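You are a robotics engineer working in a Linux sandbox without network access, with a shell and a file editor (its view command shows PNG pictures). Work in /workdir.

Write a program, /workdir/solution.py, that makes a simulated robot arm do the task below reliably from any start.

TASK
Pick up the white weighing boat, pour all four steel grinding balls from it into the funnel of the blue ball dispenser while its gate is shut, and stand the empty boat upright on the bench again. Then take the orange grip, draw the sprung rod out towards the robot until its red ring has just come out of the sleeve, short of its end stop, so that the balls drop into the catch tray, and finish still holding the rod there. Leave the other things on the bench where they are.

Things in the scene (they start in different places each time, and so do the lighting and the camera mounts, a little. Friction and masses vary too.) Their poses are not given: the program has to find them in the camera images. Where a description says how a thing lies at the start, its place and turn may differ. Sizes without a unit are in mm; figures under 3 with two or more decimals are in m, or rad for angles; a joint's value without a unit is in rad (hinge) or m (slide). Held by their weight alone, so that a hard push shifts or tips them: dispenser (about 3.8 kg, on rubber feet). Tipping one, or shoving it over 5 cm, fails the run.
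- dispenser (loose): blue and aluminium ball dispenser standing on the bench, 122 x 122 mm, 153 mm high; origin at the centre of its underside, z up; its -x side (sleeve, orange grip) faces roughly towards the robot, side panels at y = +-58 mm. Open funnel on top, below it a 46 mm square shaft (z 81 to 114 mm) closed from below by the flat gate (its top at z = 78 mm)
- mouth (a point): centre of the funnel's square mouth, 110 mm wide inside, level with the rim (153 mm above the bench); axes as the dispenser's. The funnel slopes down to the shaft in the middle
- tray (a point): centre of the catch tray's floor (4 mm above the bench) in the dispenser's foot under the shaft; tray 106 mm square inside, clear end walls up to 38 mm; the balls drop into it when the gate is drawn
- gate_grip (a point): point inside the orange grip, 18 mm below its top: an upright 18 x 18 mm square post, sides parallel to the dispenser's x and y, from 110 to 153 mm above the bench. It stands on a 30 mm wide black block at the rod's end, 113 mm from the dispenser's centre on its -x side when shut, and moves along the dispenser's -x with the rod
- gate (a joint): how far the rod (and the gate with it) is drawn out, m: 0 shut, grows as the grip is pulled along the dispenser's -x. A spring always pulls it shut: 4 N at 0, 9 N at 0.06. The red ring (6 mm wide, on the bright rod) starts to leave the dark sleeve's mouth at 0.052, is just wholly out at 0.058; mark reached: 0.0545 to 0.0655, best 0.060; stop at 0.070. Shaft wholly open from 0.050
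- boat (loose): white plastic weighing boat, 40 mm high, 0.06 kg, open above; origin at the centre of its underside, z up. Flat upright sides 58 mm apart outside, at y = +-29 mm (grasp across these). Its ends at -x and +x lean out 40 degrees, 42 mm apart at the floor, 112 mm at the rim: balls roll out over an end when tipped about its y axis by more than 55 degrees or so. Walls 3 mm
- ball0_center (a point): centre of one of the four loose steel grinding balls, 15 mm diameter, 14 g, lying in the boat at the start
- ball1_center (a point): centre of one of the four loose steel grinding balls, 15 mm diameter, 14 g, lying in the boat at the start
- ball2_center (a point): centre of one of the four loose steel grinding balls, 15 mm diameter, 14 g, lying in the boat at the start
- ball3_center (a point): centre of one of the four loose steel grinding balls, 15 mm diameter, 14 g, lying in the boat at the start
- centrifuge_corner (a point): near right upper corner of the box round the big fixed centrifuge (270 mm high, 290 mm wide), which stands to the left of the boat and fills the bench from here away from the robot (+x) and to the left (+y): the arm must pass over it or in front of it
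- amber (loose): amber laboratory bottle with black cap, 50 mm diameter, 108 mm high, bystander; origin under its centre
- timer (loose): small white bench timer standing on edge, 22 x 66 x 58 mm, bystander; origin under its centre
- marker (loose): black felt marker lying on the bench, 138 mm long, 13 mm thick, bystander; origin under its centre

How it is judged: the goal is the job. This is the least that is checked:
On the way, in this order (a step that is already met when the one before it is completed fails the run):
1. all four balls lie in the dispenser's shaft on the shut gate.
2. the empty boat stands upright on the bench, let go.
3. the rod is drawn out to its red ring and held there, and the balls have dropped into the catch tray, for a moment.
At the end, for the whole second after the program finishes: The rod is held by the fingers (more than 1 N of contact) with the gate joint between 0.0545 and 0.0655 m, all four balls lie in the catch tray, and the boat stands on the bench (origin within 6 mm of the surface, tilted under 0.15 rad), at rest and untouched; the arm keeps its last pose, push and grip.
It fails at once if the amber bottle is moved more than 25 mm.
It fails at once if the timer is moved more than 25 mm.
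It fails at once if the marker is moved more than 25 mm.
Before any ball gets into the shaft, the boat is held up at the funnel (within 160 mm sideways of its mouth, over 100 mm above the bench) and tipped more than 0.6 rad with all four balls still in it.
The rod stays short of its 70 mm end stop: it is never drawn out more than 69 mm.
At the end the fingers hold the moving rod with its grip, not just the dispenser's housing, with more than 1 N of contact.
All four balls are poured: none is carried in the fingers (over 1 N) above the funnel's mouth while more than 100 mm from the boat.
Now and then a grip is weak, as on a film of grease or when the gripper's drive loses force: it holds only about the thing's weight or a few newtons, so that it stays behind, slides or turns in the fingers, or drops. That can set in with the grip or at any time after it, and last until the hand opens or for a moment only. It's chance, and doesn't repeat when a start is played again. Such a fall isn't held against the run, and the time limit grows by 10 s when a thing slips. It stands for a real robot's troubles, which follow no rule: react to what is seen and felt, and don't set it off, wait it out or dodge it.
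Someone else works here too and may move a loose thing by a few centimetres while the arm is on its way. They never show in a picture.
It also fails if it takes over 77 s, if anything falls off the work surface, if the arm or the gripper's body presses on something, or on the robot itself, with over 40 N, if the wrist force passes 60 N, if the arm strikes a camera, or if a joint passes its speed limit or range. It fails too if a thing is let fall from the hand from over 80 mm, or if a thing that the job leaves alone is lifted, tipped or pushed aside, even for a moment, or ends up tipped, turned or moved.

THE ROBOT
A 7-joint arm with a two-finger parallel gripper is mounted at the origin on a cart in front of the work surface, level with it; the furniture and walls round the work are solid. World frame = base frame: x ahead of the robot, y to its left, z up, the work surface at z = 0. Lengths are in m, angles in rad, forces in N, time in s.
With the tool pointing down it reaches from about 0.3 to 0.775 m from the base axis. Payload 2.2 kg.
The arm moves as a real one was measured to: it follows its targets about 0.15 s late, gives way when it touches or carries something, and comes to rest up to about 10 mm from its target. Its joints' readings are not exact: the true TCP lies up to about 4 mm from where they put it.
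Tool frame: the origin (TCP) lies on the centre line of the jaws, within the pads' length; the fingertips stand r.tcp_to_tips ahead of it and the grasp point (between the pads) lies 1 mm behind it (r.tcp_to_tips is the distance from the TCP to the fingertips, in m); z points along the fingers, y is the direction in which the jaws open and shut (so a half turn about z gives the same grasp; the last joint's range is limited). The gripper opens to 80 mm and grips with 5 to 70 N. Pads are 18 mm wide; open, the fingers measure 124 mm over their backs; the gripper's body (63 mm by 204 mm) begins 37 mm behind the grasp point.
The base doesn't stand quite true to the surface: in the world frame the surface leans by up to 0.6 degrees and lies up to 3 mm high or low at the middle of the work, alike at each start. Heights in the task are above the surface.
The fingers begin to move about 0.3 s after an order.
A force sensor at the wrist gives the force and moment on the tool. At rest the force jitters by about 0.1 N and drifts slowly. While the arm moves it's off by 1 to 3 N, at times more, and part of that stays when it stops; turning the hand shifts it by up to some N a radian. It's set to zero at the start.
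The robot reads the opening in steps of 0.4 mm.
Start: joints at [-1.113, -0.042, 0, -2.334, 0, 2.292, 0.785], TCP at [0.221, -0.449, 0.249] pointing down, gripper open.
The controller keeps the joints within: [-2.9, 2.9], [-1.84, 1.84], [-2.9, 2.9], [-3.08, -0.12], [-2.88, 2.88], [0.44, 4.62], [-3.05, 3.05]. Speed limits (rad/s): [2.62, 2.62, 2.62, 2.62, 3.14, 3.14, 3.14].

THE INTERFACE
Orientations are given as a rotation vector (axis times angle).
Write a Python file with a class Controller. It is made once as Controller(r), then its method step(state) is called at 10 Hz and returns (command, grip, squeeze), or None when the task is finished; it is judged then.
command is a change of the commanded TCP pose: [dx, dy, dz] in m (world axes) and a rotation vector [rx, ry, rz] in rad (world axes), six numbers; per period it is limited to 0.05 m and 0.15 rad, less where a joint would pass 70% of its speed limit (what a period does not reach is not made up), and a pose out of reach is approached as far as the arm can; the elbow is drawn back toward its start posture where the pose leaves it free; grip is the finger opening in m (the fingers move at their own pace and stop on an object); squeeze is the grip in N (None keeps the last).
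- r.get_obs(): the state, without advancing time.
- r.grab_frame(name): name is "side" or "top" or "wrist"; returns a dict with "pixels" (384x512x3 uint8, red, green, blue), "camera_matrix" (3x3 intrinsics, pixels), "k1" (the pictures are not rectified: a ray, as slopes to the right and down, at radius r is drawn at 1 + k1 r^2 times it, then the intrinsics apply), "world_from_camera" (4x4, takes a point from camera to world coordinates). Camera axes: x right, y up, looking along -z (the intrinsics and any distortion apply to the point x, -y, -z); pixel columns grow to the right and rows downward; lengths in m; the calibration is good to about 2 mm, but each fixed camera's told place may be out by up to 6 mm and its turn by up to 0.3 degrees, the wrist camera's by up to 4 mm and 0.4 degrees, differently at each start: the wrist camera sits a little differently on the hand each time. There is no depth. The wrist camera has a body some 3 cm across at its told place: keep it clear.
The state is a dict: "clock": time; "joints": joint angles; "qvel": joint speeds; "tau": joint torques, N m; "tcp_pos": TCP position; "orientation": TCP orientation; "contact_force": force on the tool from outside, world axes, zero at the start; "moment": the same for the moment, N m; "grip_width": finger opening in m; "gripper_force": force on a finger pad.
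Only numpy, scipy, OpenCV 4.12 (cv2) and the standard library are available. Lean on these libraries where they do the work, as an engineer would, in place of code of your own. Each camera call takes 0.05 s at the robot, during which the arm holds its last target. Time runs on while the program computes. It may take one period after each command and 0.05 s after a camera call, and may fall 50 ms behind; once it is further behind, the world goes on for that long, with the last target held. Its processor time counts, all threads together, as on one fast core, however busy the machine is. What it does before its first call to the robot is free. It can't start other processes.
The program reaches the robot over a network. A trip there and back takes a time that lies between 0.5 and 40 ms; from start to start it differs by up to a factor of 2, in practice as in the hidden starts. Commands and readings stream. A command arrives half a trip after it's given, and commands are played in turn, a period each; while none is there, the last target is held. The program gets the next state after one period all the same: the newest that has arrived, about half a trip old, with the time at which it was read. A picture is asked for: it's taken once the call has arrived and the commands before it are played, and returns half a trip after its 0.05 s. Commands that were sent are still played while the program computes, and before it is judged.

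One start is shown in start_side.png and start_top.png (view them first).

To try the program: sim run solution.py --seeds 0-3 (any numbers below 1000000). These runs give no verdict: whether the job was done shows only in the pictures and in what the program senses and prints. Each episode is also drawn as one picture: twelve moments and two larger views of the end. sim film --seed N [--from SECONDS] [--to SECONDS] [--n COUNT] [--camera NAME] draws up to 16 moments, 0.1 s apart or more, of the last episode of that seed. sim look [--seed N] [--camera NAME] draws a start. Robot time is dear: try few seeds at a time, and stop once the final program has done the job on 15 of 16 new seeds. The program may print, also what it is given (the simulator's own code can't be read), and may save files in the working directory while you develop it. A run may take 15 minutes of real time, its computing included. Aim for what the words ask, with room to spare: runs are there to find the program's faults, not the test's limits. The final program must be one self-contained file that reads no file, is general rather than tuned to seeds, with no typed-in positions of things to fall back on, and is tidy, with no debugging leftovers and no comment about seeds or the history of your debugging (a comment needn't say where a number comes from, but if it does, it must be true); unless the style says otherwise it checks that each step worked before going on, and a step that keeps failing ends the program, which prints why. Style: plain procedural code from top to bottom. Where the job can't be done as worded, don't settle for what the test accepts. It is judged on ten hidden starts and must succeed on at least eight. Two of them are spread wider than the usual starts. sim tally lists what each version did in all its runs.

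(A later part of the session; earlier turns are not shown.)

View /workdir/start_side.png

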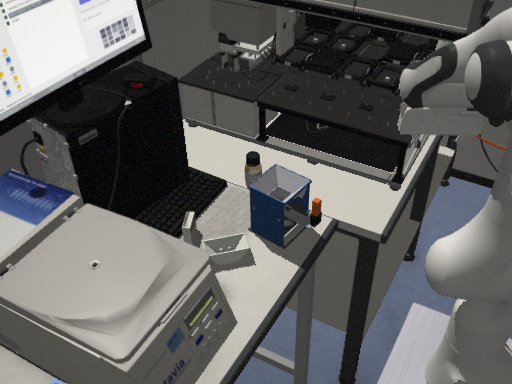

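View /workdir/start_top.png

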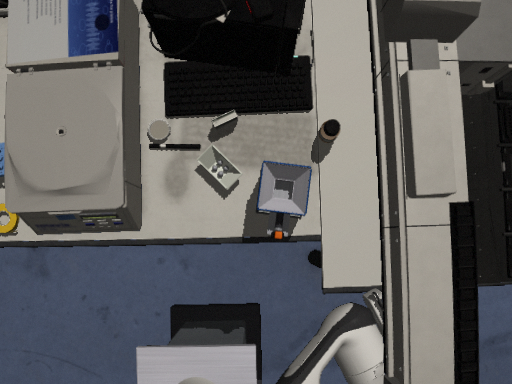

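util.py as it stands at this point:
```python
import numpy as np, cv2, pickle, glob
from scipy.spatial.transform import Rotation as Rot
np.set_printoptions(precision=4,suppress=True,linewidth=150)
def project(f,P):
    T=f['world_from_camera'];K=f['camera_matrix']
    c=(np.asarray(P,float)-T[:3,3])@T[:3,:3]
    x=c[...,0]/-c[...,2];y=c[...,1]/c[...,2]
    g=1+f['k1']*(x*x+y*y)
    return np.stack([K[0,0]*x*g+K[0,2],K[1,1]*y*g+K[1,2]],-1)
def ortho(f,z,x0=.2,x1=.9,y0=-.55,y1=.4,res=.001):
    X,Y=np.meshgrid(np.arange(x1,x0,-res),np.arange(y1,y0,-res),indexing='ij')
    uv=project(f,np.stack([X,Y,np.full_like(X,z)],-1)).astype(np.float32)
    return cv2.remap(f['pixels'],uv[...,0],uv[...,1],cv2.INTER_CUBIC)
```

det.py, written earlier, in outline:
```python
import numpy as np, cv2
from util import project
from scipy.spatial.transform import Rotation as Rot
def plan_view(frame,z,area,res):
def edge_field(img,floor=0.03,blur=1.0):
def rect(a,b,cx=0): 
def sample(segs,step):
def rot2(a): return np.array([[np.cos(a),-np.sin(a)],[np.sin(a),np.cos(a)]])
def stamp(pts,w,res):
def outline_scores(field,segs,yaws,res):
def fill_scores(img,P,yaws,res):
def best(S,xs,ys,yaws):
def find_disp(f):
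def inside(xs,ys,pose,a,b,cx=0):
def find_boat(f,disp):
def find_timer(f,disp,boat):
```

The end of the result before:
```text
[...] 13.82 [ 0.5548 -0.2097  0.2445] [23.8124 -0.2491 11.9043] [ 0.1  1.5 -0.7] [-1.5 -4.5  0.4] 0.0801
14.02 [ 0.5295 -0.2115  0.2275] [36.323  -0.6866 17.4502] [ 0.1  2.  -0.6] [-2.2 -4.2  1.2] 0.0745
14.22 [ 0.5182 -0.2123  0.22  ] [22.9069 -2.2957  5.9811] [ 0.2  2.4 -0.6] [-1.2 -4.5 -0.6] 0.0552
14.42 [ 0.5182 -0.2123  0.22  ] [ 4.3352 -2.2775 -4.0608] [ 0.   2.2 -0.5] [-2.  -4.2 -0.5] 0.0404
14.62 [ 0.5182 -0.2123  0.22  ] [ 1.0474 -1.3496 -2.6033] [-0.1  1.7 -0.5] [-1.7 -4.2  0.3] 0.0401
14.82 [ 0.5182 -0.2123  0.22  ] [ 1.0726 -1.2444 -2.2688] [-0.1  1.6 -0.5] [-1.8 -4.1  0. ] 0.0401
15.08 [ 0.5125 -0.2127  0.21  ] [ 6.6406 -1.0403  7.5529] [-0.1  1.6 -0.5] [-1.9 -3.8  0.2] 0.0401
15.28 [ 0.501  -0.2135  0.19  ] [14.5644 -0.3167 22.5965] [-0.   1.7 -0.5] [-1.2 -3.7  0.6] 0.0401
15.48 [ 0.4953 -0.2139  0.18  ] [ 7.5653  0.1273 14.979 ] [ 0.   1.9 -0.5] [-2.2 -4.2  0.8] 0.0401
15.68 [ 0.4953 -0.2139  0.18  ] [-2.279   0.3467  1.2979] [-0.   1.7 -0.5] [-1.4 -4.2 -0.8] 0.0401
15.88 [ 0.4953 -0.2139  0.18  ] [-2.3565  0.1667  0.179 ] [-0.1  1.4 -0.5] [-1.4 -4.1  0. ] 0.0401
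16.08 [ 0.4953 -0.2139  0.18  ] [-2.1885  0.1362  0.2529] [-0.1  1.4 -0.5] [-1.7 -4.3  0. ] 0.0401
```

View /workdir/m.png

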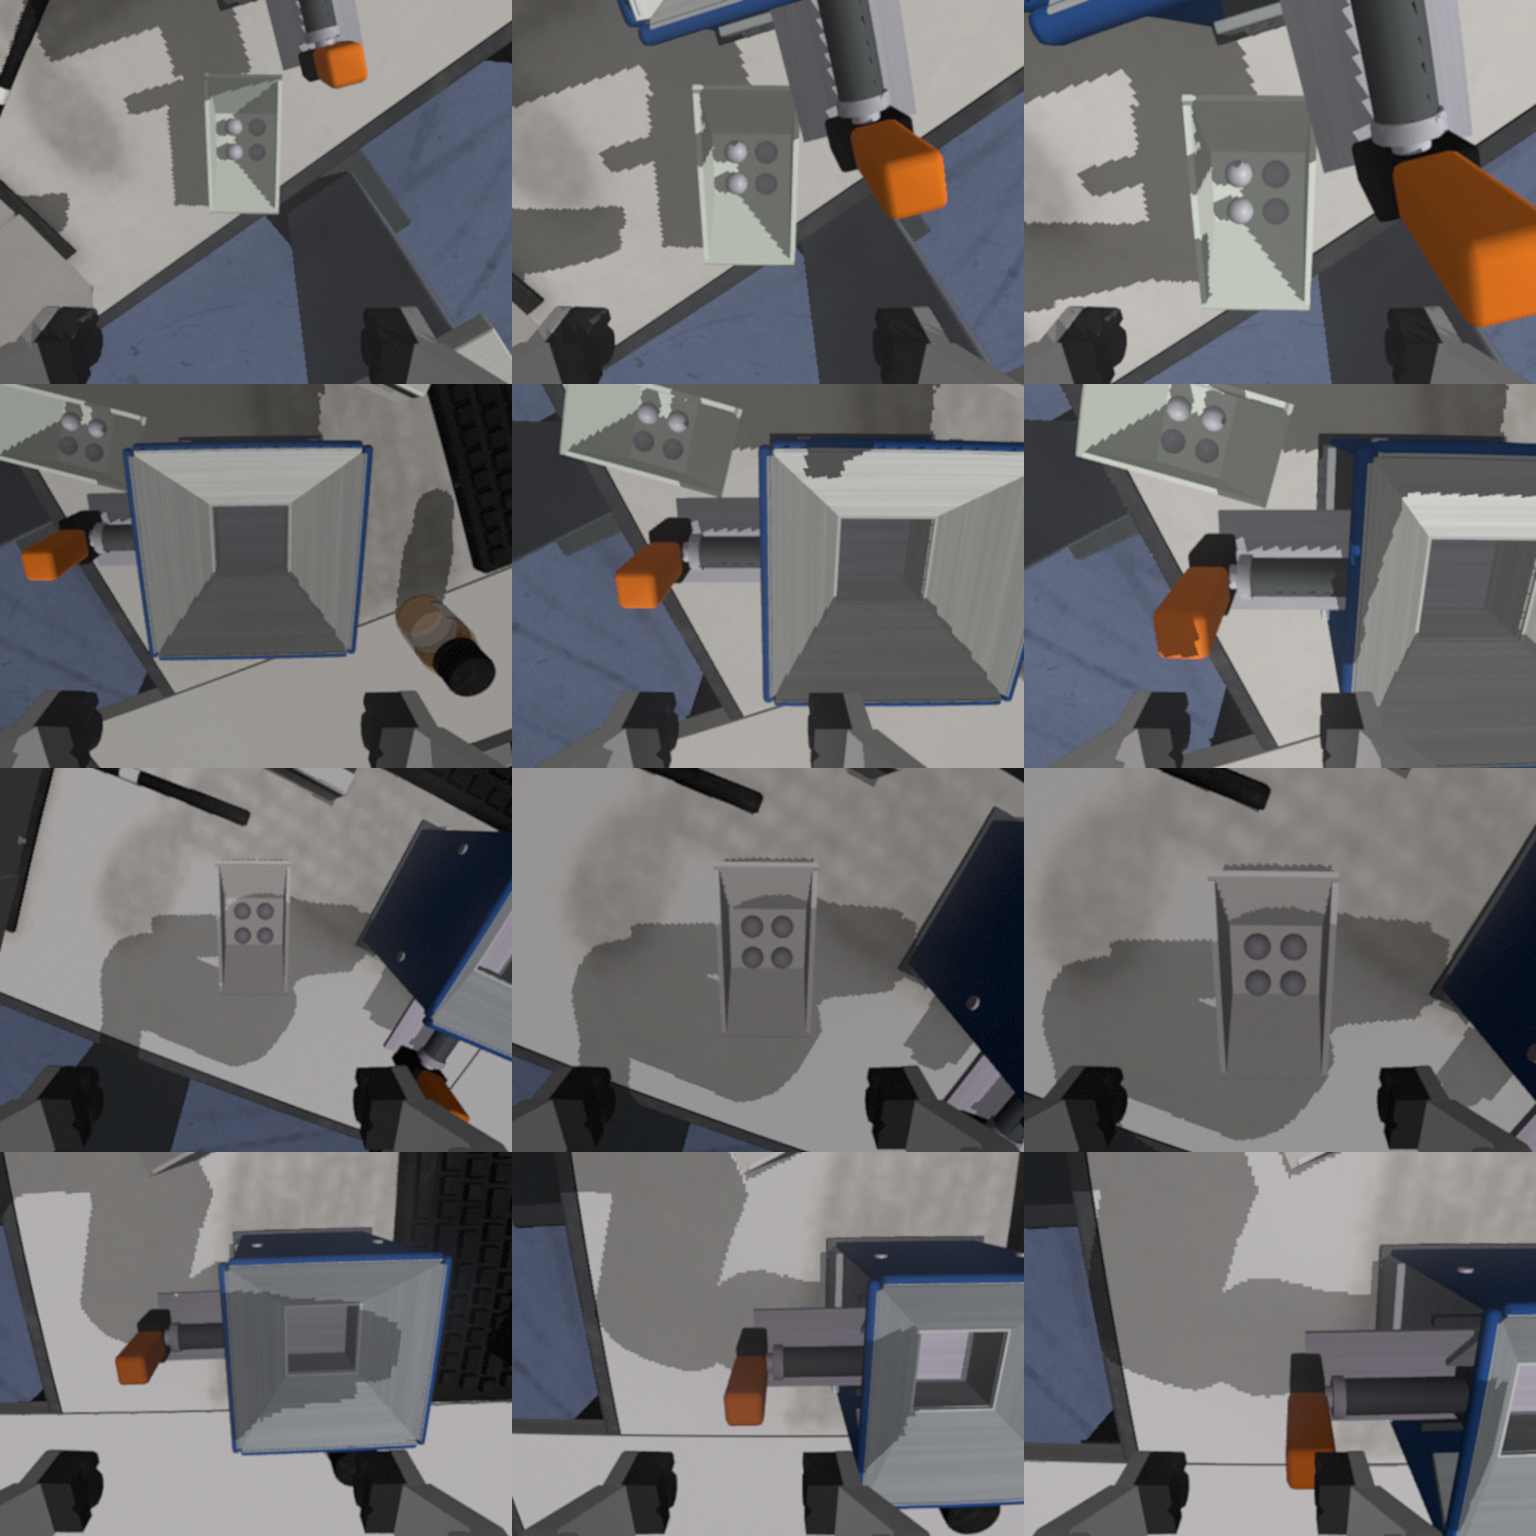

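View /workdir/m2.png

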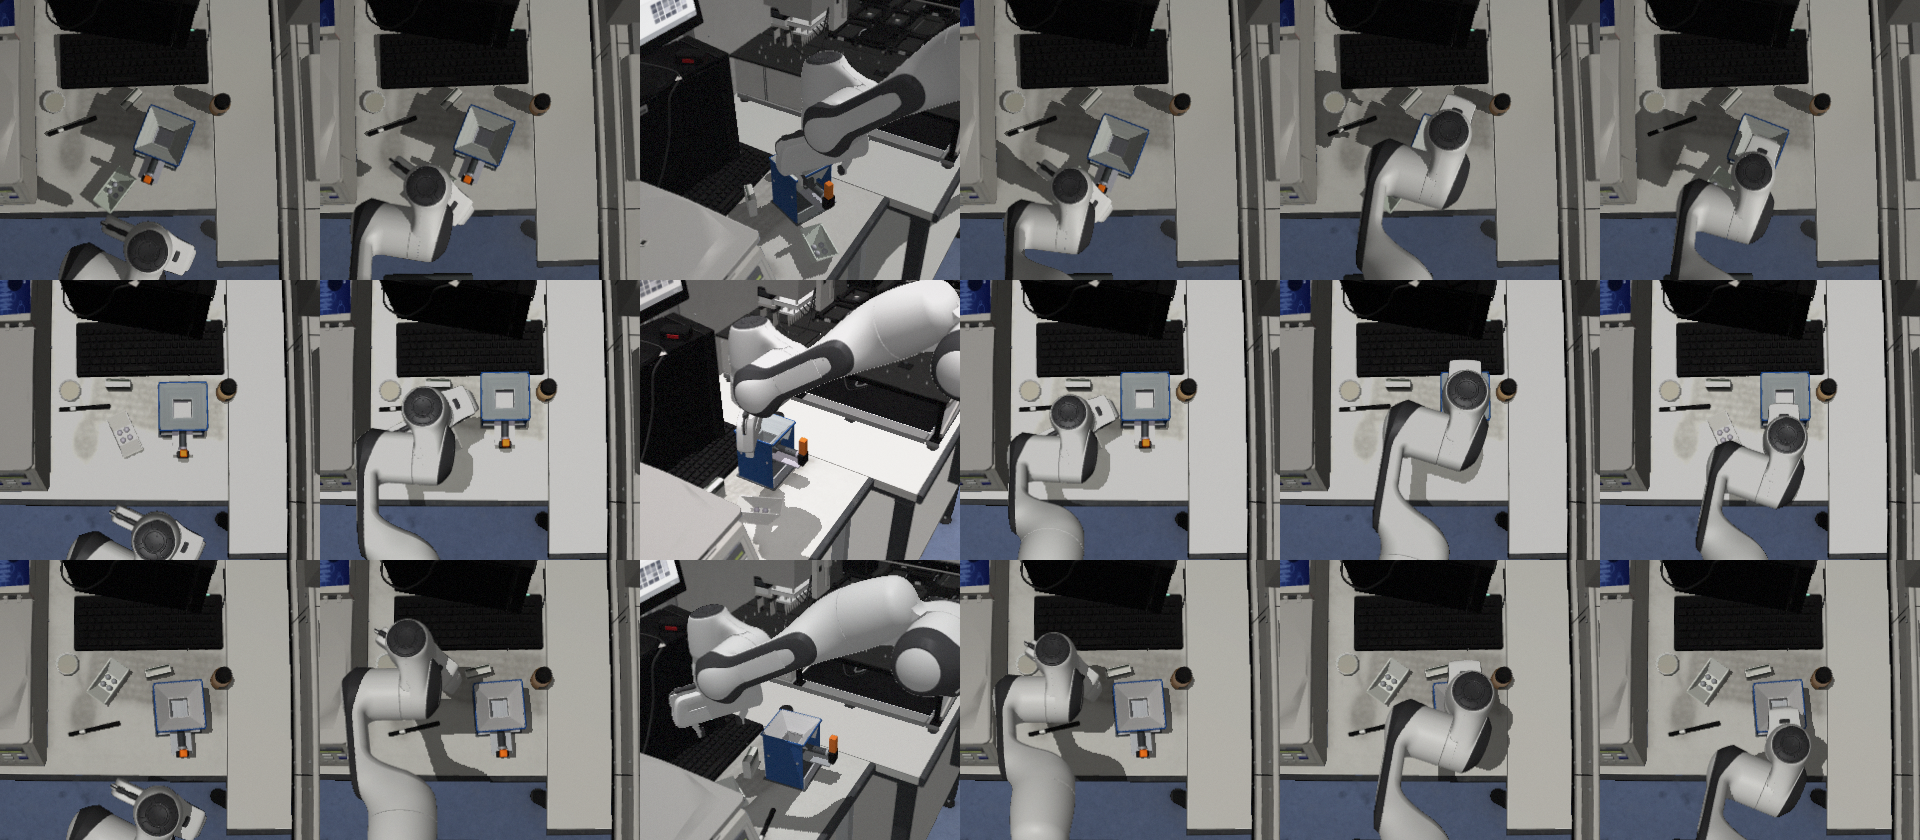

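```bash
cd /workdir; cat > t4.py <<'E'
from util import *
DH=[(0,.333,0),(0,0,-np.pi/2),(0,.316,np.pi/2),(.0825,0,np.pi/2),(-.0825,.384,-np.pi/2),(0,0,np.pi/2),(.088,0,np.pi/2)]
def fks(q):
    T=np.eye(4);o=[]
    for (a,d,al),t in zip(DH,q):
        c,s,ca,sa=np.cos(t),np.sin(t),np.cos(al),np.sin(al)
        T=T@np.array([[c,-s,0,a],[s*ca,c*ca,-sa,-sa*d],[s*sa,c*sa,ca,ca*d],[0,0,0,1]]);o.append(T)
    return o
if __name__=='__main__':
  L=[]
  for p in sorted(glob.glob('data/p1*')):
    log,fr=pickle.load(open(p,'rb'))
    for t,c,f,s in fr:
        if c=='top':
            print(t,s['tcp_pos'],s['joints'])
            if t=='b12':
                T=fks(s['joints'])[4];im=cv2.resize(f['pixels'][...,::-1],None,fx=4,fy=4,interpolation=cv2.INTER_CUBIC)
                for z in (0,-.05,-.1,-.15):
                  for y in (0,.05,.1,.11,.12,.13):
                    u=project(f,(T@[0,y,z,1])[:3])*4+1.5;cv2.circle(im,tuple(int(v) for v in u),2,(0,0,255),-1)
                L.append(im[300:1100,450:1090])
  cv2.imwrite('m.png',np.hstack(L))
E
python t4.py
```

View /workdir/m.png

```text
start [ 0.2205 -0.4475  0.2483] [-1.1131 -0.0426  0.0001 -2.3372  0.      2.2922  0.7854]
front [ 0.3813 -0.1555  0.2748] [-0.6276 -0.3588  0.2441 -2.5858  0.0864  2.2422  0.7541]
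b25 [ 0.4892 -0.0794  0.2502] [-0.4308 -0.0535  0.2653 -2.3411  0.0353  2.2806  1.2532]
b12 [ 0.4895 -0.0799  0.1246] [-0.2712  0.2061  0.1042 -2.4012 -0.0212  2.5872  1.2921]
d26 [ 0.588  -0.1974  0.2601] [-0.3378  0.2694  0.0174 -1.8942 -0.0171  2.1827 -0.6991]
d18 [ 0.5113 -0.1682  0.179 ] [-0.3367  0.1896  0.0206 -2.2369 -0.0171  2.4058 -0.6993]
start [ 0.2205 -0.4475  0.2483] [-1.1131 -0.0426  0.0001 -2.3372 -0.      2.2922  0.7854]
front [ 0.3813 -0.1555  0.2748] [-0.6276 -0.3589  0.2441 -2.5858  0.0864  2.2422  0.7541]
b25 [ 0.6144 -0.0604  0.2493] [-0.2844  0.2791  0.1979 -1.9169 -0.0606  2.209   0.2892]
b12 [ 0.6115 -0.0616  0.1243] [-0.1678  0.4783  0.0715 -1.9588 -0.0606  2.4184  0.2826]
d26 [ 0.6395 -0.2109  0.2602] [-0.3568  0.4299  0.0476 -1.6529 -0.0349  2.0991 -1.0679]
d18 [ 0.5593 -0.2106  0.1772] [-0.375   0.3434  0.0182 -2.0105 -0.0249  2.3311 -1.1172]
start [ 0.2205 -0.4475  0.2483] [-1.1131 -0.0426  0.0001 -2.3372 -0.      2.2923  0.7854]
front [ 0.3813 -0.1555  0.2748] [-0.6276 -0.3588  0.2442 -2.5858  0.0864  2.2422  0.7541]
b25 [ 0.6834 -0.0281  0.2493] [-0.1866  0.4809  0.1745 -1.6099 -0.0957  2.098   1.3834]
b12 [ 0.6809 -0.028   0.124 ] [-0.0905  0.6546  0.0595 -1.6533 -0.0602  2.2868  1.3834]
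d26 [ 0.5797 -0.2096  0.2573] [-0.435   0.2853  0.0971 -1.8698 -0.0394  2.1286 -1.1637]
d18 [ 0.4931 -0.2138  0.1802] [-0.4353  0.1854  0.0287 -2.2389 -0.0244  2.4029 -1.2356]
```

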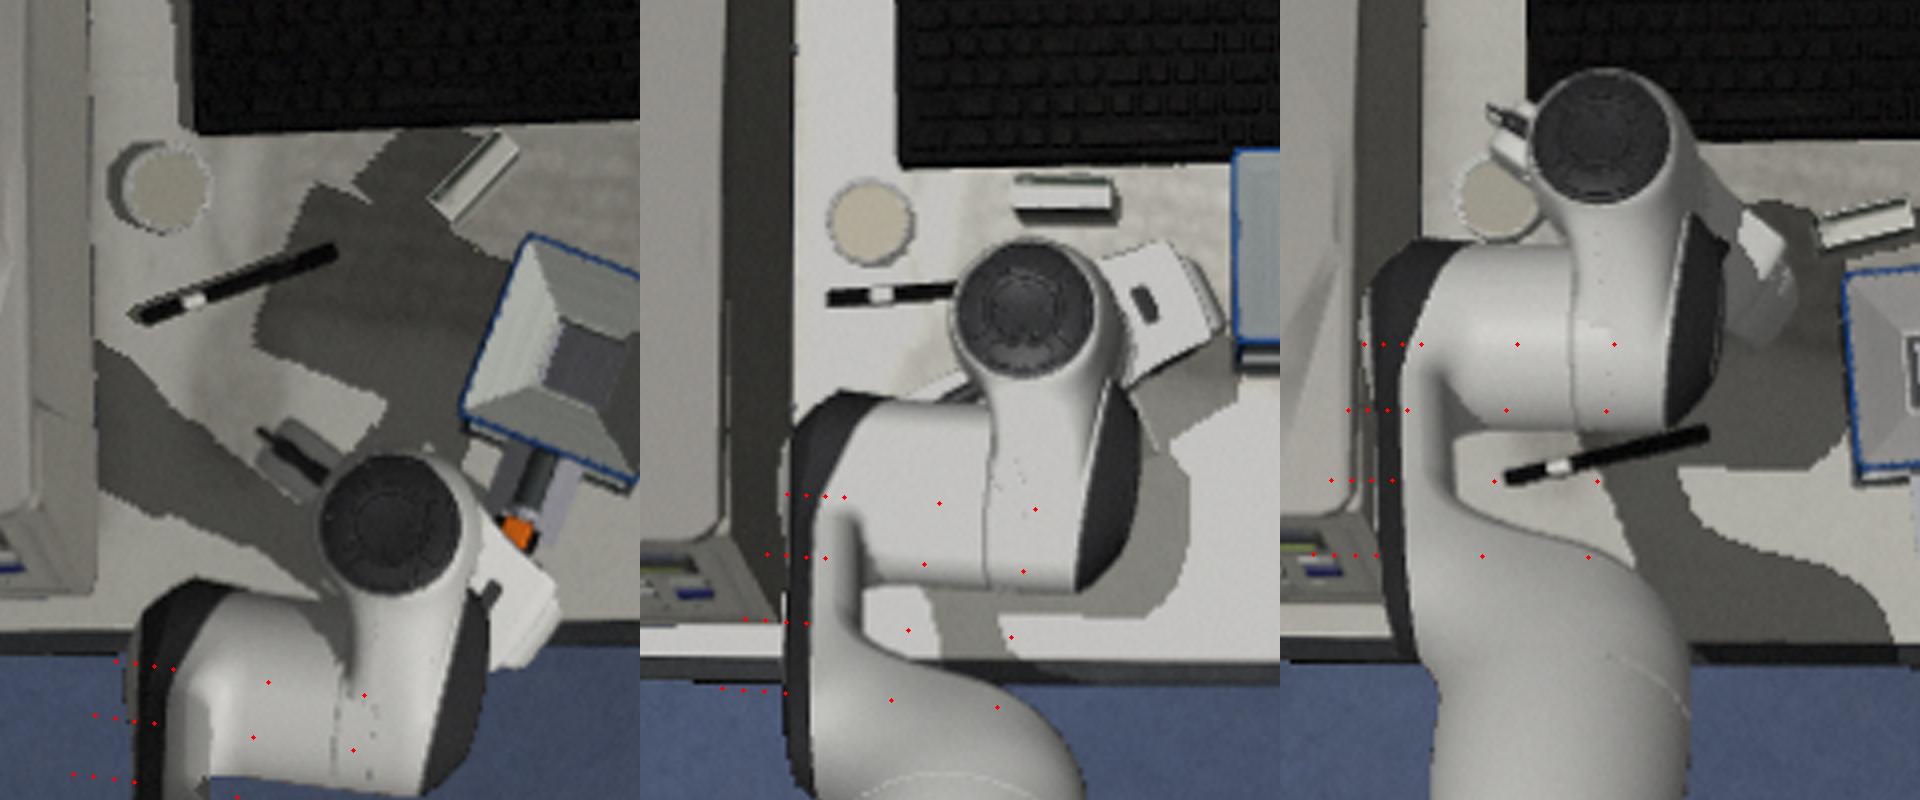

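```bash
cd /workdir; cat > t5.py <<'E'
from util import *
import det
from scipy.optimize import minimize
from scipy.ndimage import map_coordinates
def boat_edges(e=.056,fl=.021):
    S=[]
    for s in(-1,1):
        S+=[((-.053,s*.029,.04),(.053,s*.029,.04)),((-.053,s*.026,.04),(.053,s*.026,.04)),((s*e,-.028,.04),(s*e,.028,.04)),((s*fl,-.026,.003),(s*fl,.026,.003))]
    return S
def disp_edges():
    S=[]
    for h,z in((.055,.153),(.061,.153),(.023,.114)):
        S+=[((*a,z),(*b,z)) for a,b in det.rect(h,h)]
    return S
def place(p,P): return P@Rot.from_euler('z',p[3]).as_matrix().T+p[:3]
def fit(f,S,p0):
    P,D=det.sample(S,.003);F=det.edge_field(f['pixels'].astype(np.float32),.012,.8)
    def sc(x):
        p=p0+x*[.001,.001,.001,.02];u=project(f,place(p,P));d=project(f,place(p,P+D*.001))-u
        a=2*np.arctan2(d[:,1],d[:,0]);v=cv2.remap(F,u[None].astype(np.float32),None,cv2.INTER_LINEAR)[0]
        return np.mean(v[:,0]*np.cos(a)+v[:,1]*np.sin(a))
    r=minimize(sc,np.zeros(4),method='Nelder-Mead',options=dict(initial_simplex=np.vstack([np.zeros(4),np.eye(4)*[2,2,4,2]]),xatol=.1,fatol=.001))
    return p0+r.x*[.001,.001,.001,.02],-r.fun
def draw(f,S,p,k=3):
    im=cv2.resize(f['pixels'][...,::-1],None,fx=k,fy=k,interpolation=cv2.INTER_CUBIC)
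    for u in project(f,place(p,det.sample(S,.005)[0])): cv2.circle(im,tuple(int(round(v*k+(k-1)/2)) for v in u),1,(0,0,255),-1)
    return im
if __name__=='__main__':
  L=[];M=[]
  for pth in sorted(glob.glob('data/p1*')):
    log,fr=pickle.load(open(pth,'rb'));top=fr[0][2];det.AREA=(0.40,0.77,-0.44,0.13)
    d=det.find_disp(top)[0];b=det.find_boat(top,d)[0];print('top',b,d)
    for t,c,f,s in fr:
        if c=='wrist' and t[0]=='b':
            det.AREA=(b[0]-.1,b[0]+.1,b[1]-.1,b[1]+.1);q,s1,s2=det.find_boat(f,np.array([9,9,0]))
            p,sc=fit(f,boat_edges(),np.array([q[0],q[1],0,q[2]]));print(t,q,s1,s2,p,sc)
            if t!='b17':L.append(draw(f,boat_edges(),p,3)[200:1000,450:1000])
        if c=='wrist' and t[0]=='d':
            det.AREA=(d[0]-.17,d[0]+.1,d[1]-.1,d[1]+.1);q,s1=det.find_disp(f)
            p,sc=fit(f,disp_edges(),np.array([q[0],q[1],0,q[2]]));print(t,q,s1,p,sc)
            if t=='d26':M.append(draw(f,disp_edges()+[((*a,.153),(*b,.153)) for a,b in det.rect(.009,.009,-.113)],p,2)[50:700,:930])
  cv2.imwrite('m.png',np.vstack([np.hstack(L[::2]),np.hstack(L[1::2])]));cv2.imwrite('m2.png',np.hstack(M[:2]))
E
python t5.py
```

View /workdir/m.png

View /workdir/m2.png

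```text
top [ 0.494  -0.08   -0.6632] [ 0.618 -0.208 -0.384]
b25 [ 0.496  -0.072  -0.6632] 1.5871911 1.13525 [ 0.4928 -0.0724 -0.0037 -0.664 ] 0.8272148192888521
b17 [ 0.496  -0.074  -0.6632] 1.4530208 1.122609 [ 0.494  -0.0751  0.0031 -0.663 ] 0.7571616322638496
b12 [ 0.496  -0.074  -0.6632] 1.3551061 1.1507882 [ 0.4931 -0.0734  0.0003 -0.6611] 0.7244025320669112
d26 [ 0.6   -0.188 -0.384] 0.8646245 [ 0.5989 -0.1871  0.0039 -0.3894] 0.6949595280473446
d22 [ 0.598 -0.186 -0.384] 0.8351001 [ 0.5999 -0.1866  0.0042 -0.4049] 0.5566627797046709
d18 [ 0.6    -0.186  -0.3491] 0.78509134 [ 0.6008 -0.1867  0.0047 -0.383 ] 0.29326004519487164
top [ 0.616  -0.06    0.4538] [ 0.672 -0.21   0.   ]
b25 [ 0.61   -0.066   0.4538] 1.4214661 0.9948189 [ 0.6079 -0.0675 -0.0055  0.439 ] 0.7999888502555561
b17 [ 0.618  -0.062   0.4538] 1.430163 1.0727702 [ 0.6138 -0.0631 -0.0194  0.43  ] 0.6009920843617677
b12 [ 0.628 -0.058  0.384] 1.4209146 1.1366386 [ 0.6276 -0.0587 -0.0044  0.4318] 0.4794480118070547
d26 [ 0.69 -0.22  0.  ] 1.0315876 [ 0.6903 -0.2216 -0.0005  0.017 ] 0.6877522188298689
d22 [ 0.69   -0.22    0.0349] 0.90535414 [ 0.6896 -0.2203 -0.0001  0.0178] 0.40872934289725754
d18 [ 0.69 -0.21  0.  ] 0.86514205 [ 0.691  -0.2111 -0.0019  0.0197] 0.16638444959503115
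top [ 0.686  -0.026  -0.5934] [ 0.608  -0.206   0.0698]
b25 [ 0.678  -0.028  -0.5934] 1.4852533 1.1863521 [ 0.6788 -0.0262  0.0014 -0.5985] 0.7584794049053311
b17 [ 0.68   -0.028  -0.5934] 1.3948758 1.3139381 [ 0.68   -0.0274  0.0043 -0.6009] 0.7648936899011827
b12 [ 0.784  -0.028  -1.5708] 1.4899755 1.3624547 [ 0.7924 -0.0377  0.0015 -1.545 ] 0.24678297851893616
d26 [ 0.608  -0.21    0.1047] 0.8595952 [ 0.6067 -0.2119  0.0032  0.0906] 0.6882067084560373
d22 [ 0.606  -0.206   0.1047] 0.87113816 [ 0.6056 -0.2092  0.0048  0.1213] 0.4173510422731606
d18 [ 0.608  -0.198   0.1047] 0.90348387 [ 0.6102 -0.1961 -0.0077  0.0985] 0.18600707922146625
```

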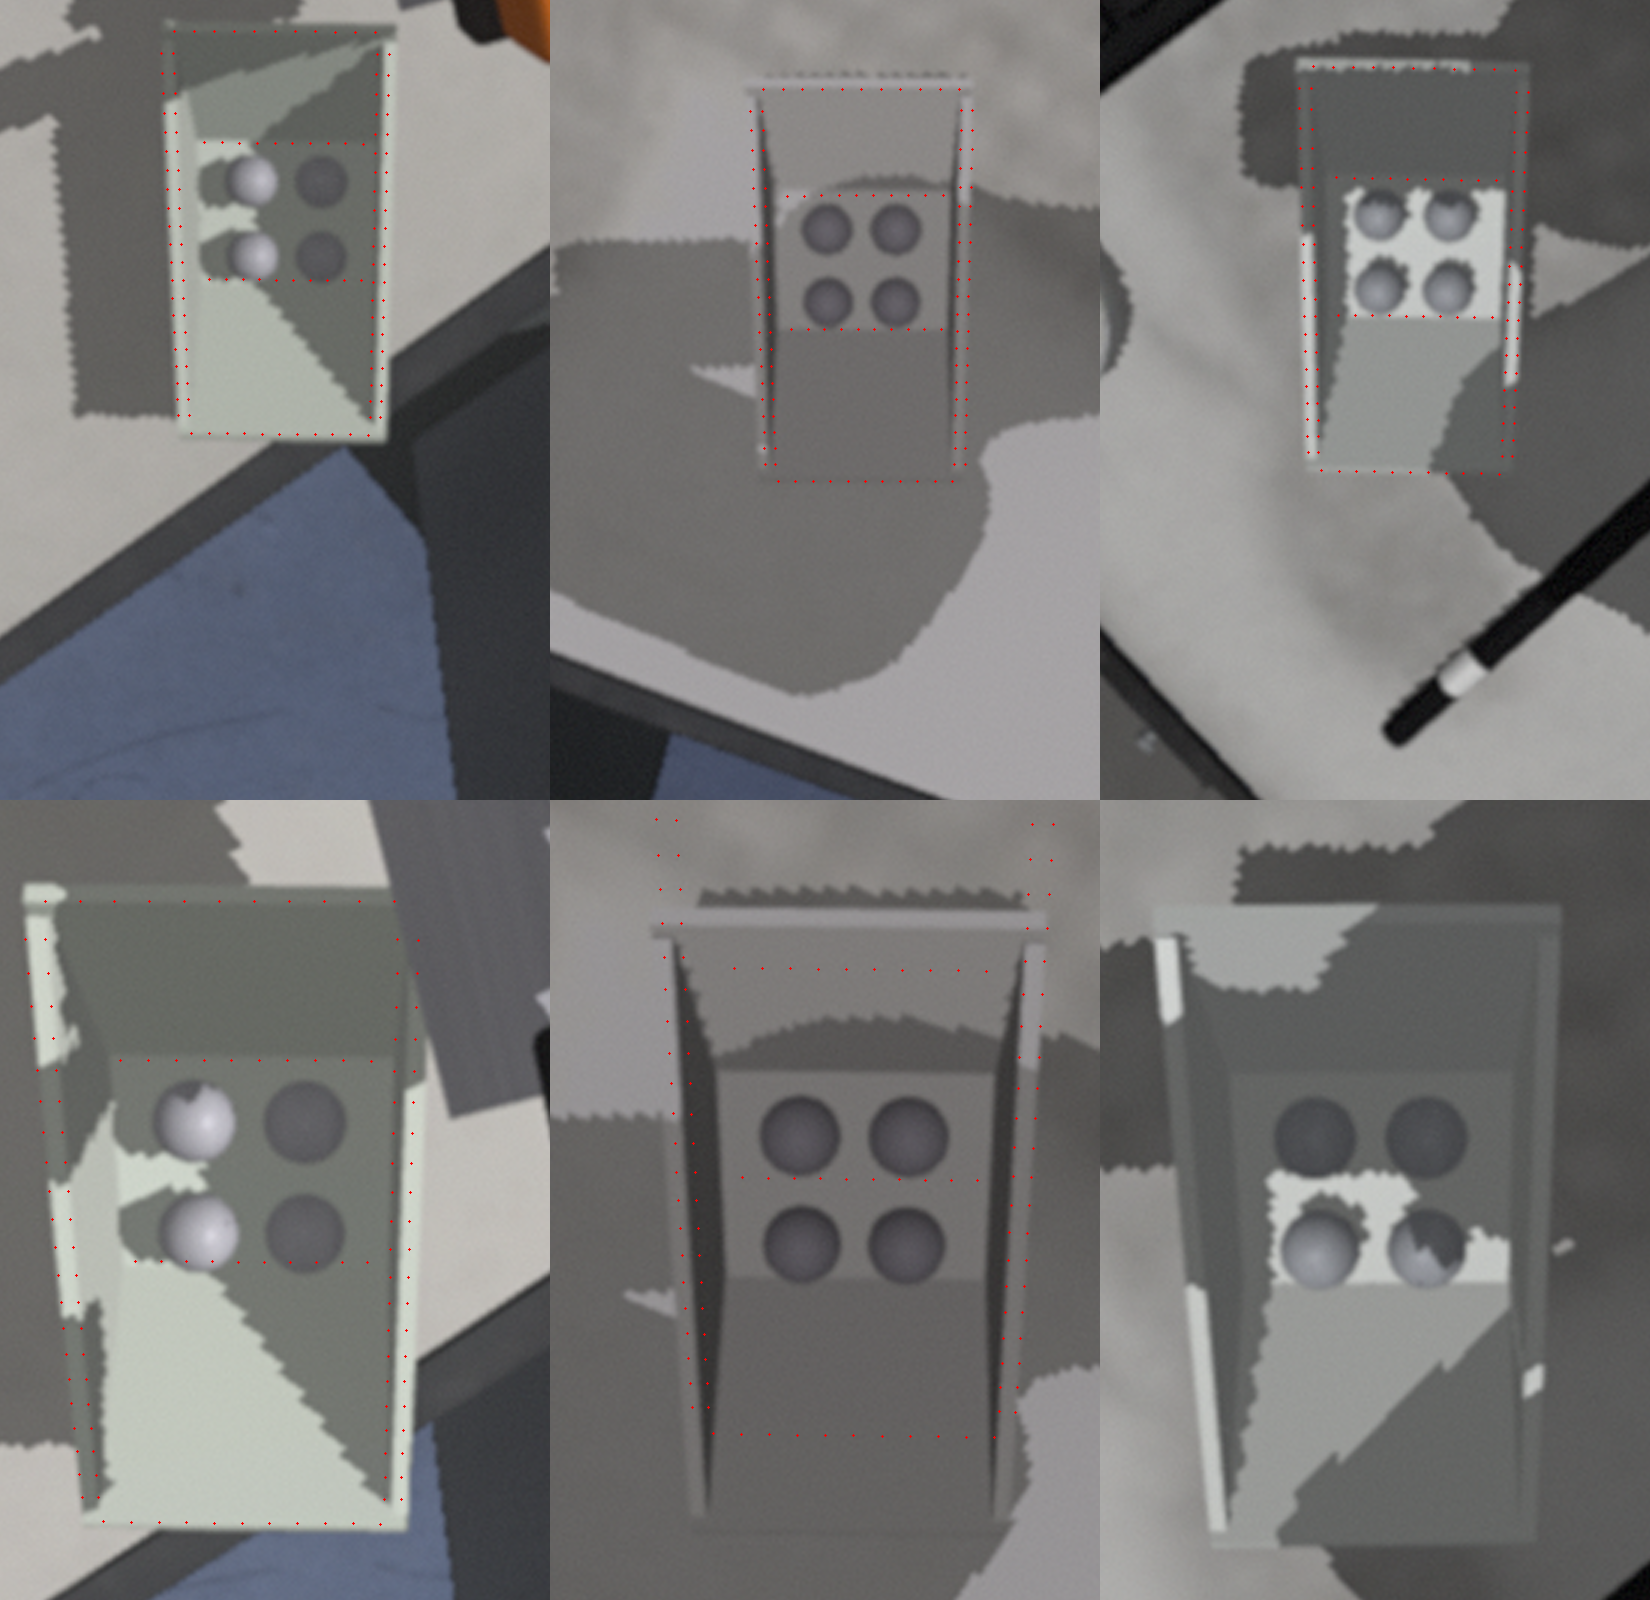

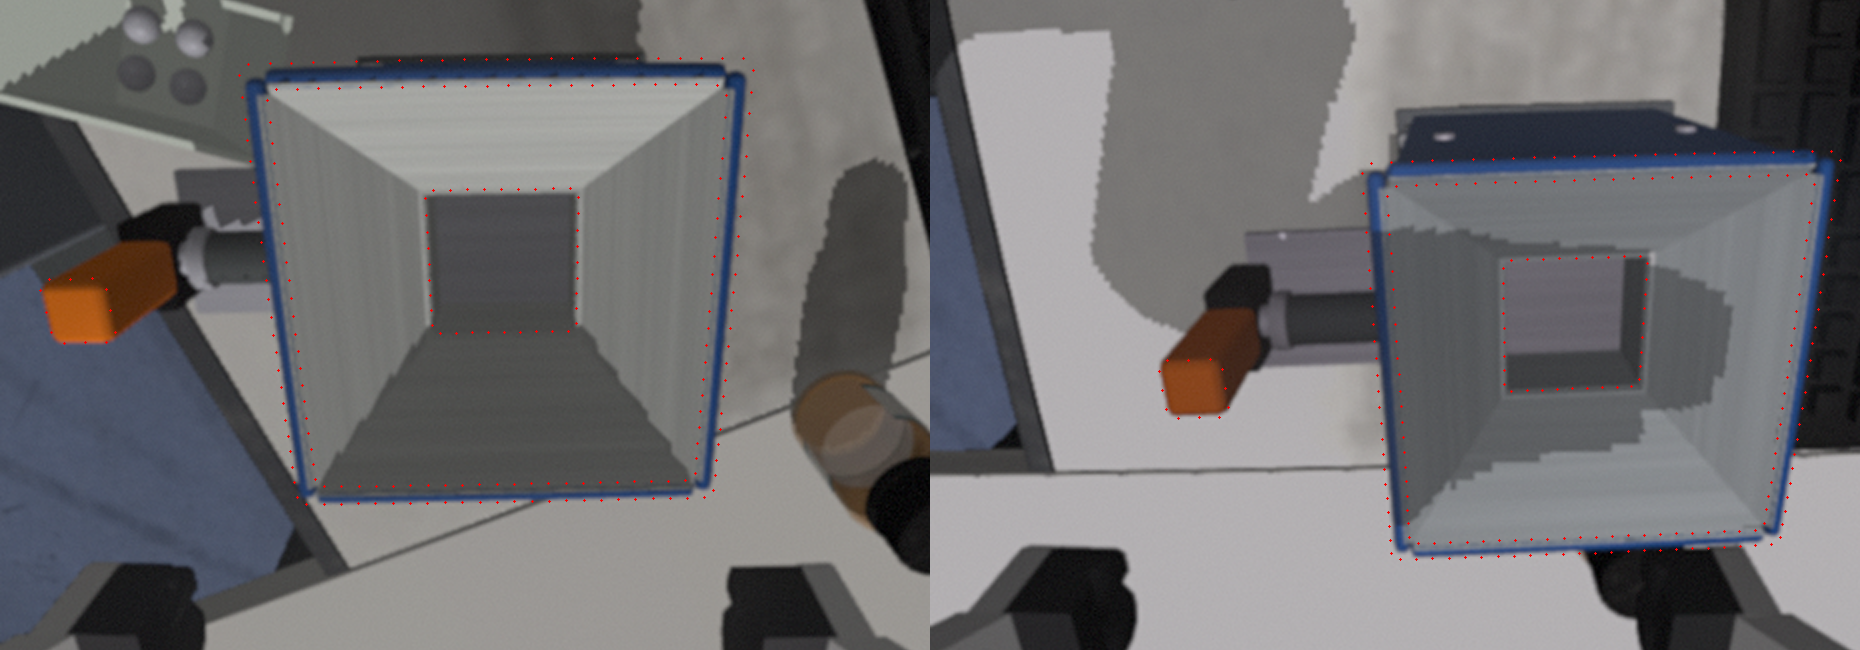

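```bash
cd /workdir; cat > t6.py <<'E'
from util import *
import det,t5
from scipy.optimize import minimize
def field(img,floor=.004,s=1.0):
    g=cv2.GaussianBlur(np.log(img.mean(2)+10).astype(np.float32),(0,0),s)
    gx,gy=cv2.Sobel(g,-1,1,0,scale=1/8),cv2.Sobel(g,-1,0,1,scale=1/8)
    m=gx*gx+gy*gy;n=cv2.dilate(m,np.ones((3,3)))+floor**2
    return cv2.GaussianBlur(np.dstack([gx*gx-gy*gy,2*gx*gy,m])/n[...,None],(0,0),.6)
L=[];dat=[]
init={0:[.4935,-.073,0,-.662],1:[.608,-.067,-.003,.437],2:[.679,-.027,0.002,-.6]}
for i,pth in enumerate(sorted(glob.glob('data/p1*'))):
    log,fr=pickle.load(open(pth,'rb'))
    for t,c,f,s in fr:
        if c=='wrist' and t[0]=='b':
            F=field(f['pixels'].astype(np.float32));dat.append((f,F,np.array(init[i])))
            if t!='b17':L.append(cv2.resize((np.hypot(F[...,0],F[...,1])*255).clip(0,255).astype(np.uint8),None,fx=1.2,fy=1.2))
cv2.imwrite('m.png',np.vstack([np.hstack(L[::2]),np.hstack(L[1::2])]))
def sc(f,F,S,p):
    P,D=det.sample(S,.003);u=project(f,t5.place(p,P));d=project(f,t5.place(p,P+D*.001))-u
    a=2*np.arctan2(d[:,1],d[:,0]);v=cv2.remap(F,u[None].astype(np.float32),None,cv2.INTER_LINEAR)[0]
    return -np.mean(v[:,0]*np.cos(a)+v[:,1]*np.sin(a))
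def model(e1=.0578,e2=.0553,fl=.0205):
    S=[]
    for s in(-1,1):
        S+=[((-.053,s*.029,.04),(.053,s*.029,.04)),((-.053,s*.026,.04),(.053,s*.026,.04)),((s*e1,-.028,.04),(s*e1,.028,.04)),((s*e2,-.028,.042),(s*e2,.028,.042)),((s*fl,-.026,.003),(s*fl,.026,.003))]
    return S
from scipy.optimize import differential_evolution as de
ps=[]
for f,F,p0 in dat:
    r=de(lambda p:sc(f,F,model(),p),list(zip(p0-[.004,.004,.008,.02],p0+[.004,.004,.008,.02])),seed=0,maxiter=40,polish=False);print(r.x,r.fun);ps.append(r.x)
for name,z,rng in(('end',.04,np.arange(.052,.061,.0005)),('floor',.003,np.arange(.017,.024,.0005))):
  for sg in(-1,1):
    print(name,sg,[(round(x*1e3,1),round(float(-np.mean([sc(f,F,[((sg*x,-.026,z),(sg*x,.026,z))],p) for (f,F,_),p in zip(dat,ps)])),2)) for x in rng.tolist()])
print([(round(x*1e3,1),round(float(-np.mean([sc(f,F,[((-.05,sg*x,.04),(.05,sg*x,.04))],p) for sg in(-1,1) for (f,F,_),p in zip(dat,ps)])),2)) for x in np.arange(.024,.032,.0005).tolist()])
E
python t6.py
```

View /workdir/m.png

```text
[ 0.4955 -0.069   0.008  -0.6728] 0.041389424536775174
[ 0.4965 -0.069   0.008  -0.6637] 0.01820329836153472
[ 0.497  -0.069   0.0074 -0.663 ] 0.0005582178593935001
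[ 0.604  -0.0632  0.005   0.4277] 0.053540697479801655
[ 0.604  -0.0635  0.005   0.4403] 0.012525157586393307
[ 0.6042 -0.0634  0.0023  0.4438] 0.02088087621452454
[ 0.675  -0.031   0.0099 -0.6156] 0.06845750397874974
[ 0.675  -0.031   0.0084 -0.6197] 0.02854477229591223
[ 0.6755 -0.0307  0.0083 -0.6028] -0.011495576112801017
end -1 [(52.0, -0.34), (52.5, -0.3), (53.0, -0.22), (53.5, -0.14), (54.0, -0.08), (54.5, -0.04), (55.0, -0.03), (55.5, -0.02), (56.0, -0.01), (56.5, -0.0), (57.0, -0.0), (57.5, -0.0), (58.0, -0.01), (58.5, -0.01), (59.0, -0.01), (59.5, -0.02), (60.0, -0.03), (60.5, -0.03)]
end 1 [(52.0, 0.03), (52.5, 0.04), (53.0, 0.04), (53.5, 0.03), (54.0, 0.03), (54.5, 0.01), (55.0, -0.02), (55.5, -0.08), (56.0, -0.19), (56.5, -0.29), (57.0, -0.27), (57.5, -0.16), (58.0, -0.15), (58.5, -0.32), (59.0, -0.54), (59.5, -0.61), (60.0, -0.43), (60.5, -0.21)]
floor -1 [(17.0, -0.15), (17.5, -0.17), (18.0, -0.16), (18.5, -0.14), (19.0, -0.11), (19.5, -0.07), (20.0, -0.04), (20.5, -0.0), (21.0, 0.02), (21.5, 0.04), (22.0, 0.05), (22.5, 0.05), (23.0, 0.06), (23.5, 0.06)]
floor 1 [(17.0, 0.04), (17.5, 0.03), (18.0, 0.0), (18.5, -0.04), (19.0, -0.07), (19.5, -0.08), (20.0, -0.07), (20.5, -0.04), (21.0, -0.04), (21.5, -0.04), (22.0, -0.07), (22.5, -0.13), (23.0, -0.22), (23.5, -0.33)]
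[(24.0, -0.19), (24.5, -0.13), (25.0, -0.06), (25.5, -0.03), (26.0, -0.02), (26.5, -0.03), (27.0, -0.07), (27.5, -0.1), (28.0, -0.11), (28.5, -0.08), (29.0, -0.05), (29.5, -0.08), (30.0, -0.17), (30.5, -0.24), (31.0, -0.23), (31.5, -0.17)]
```

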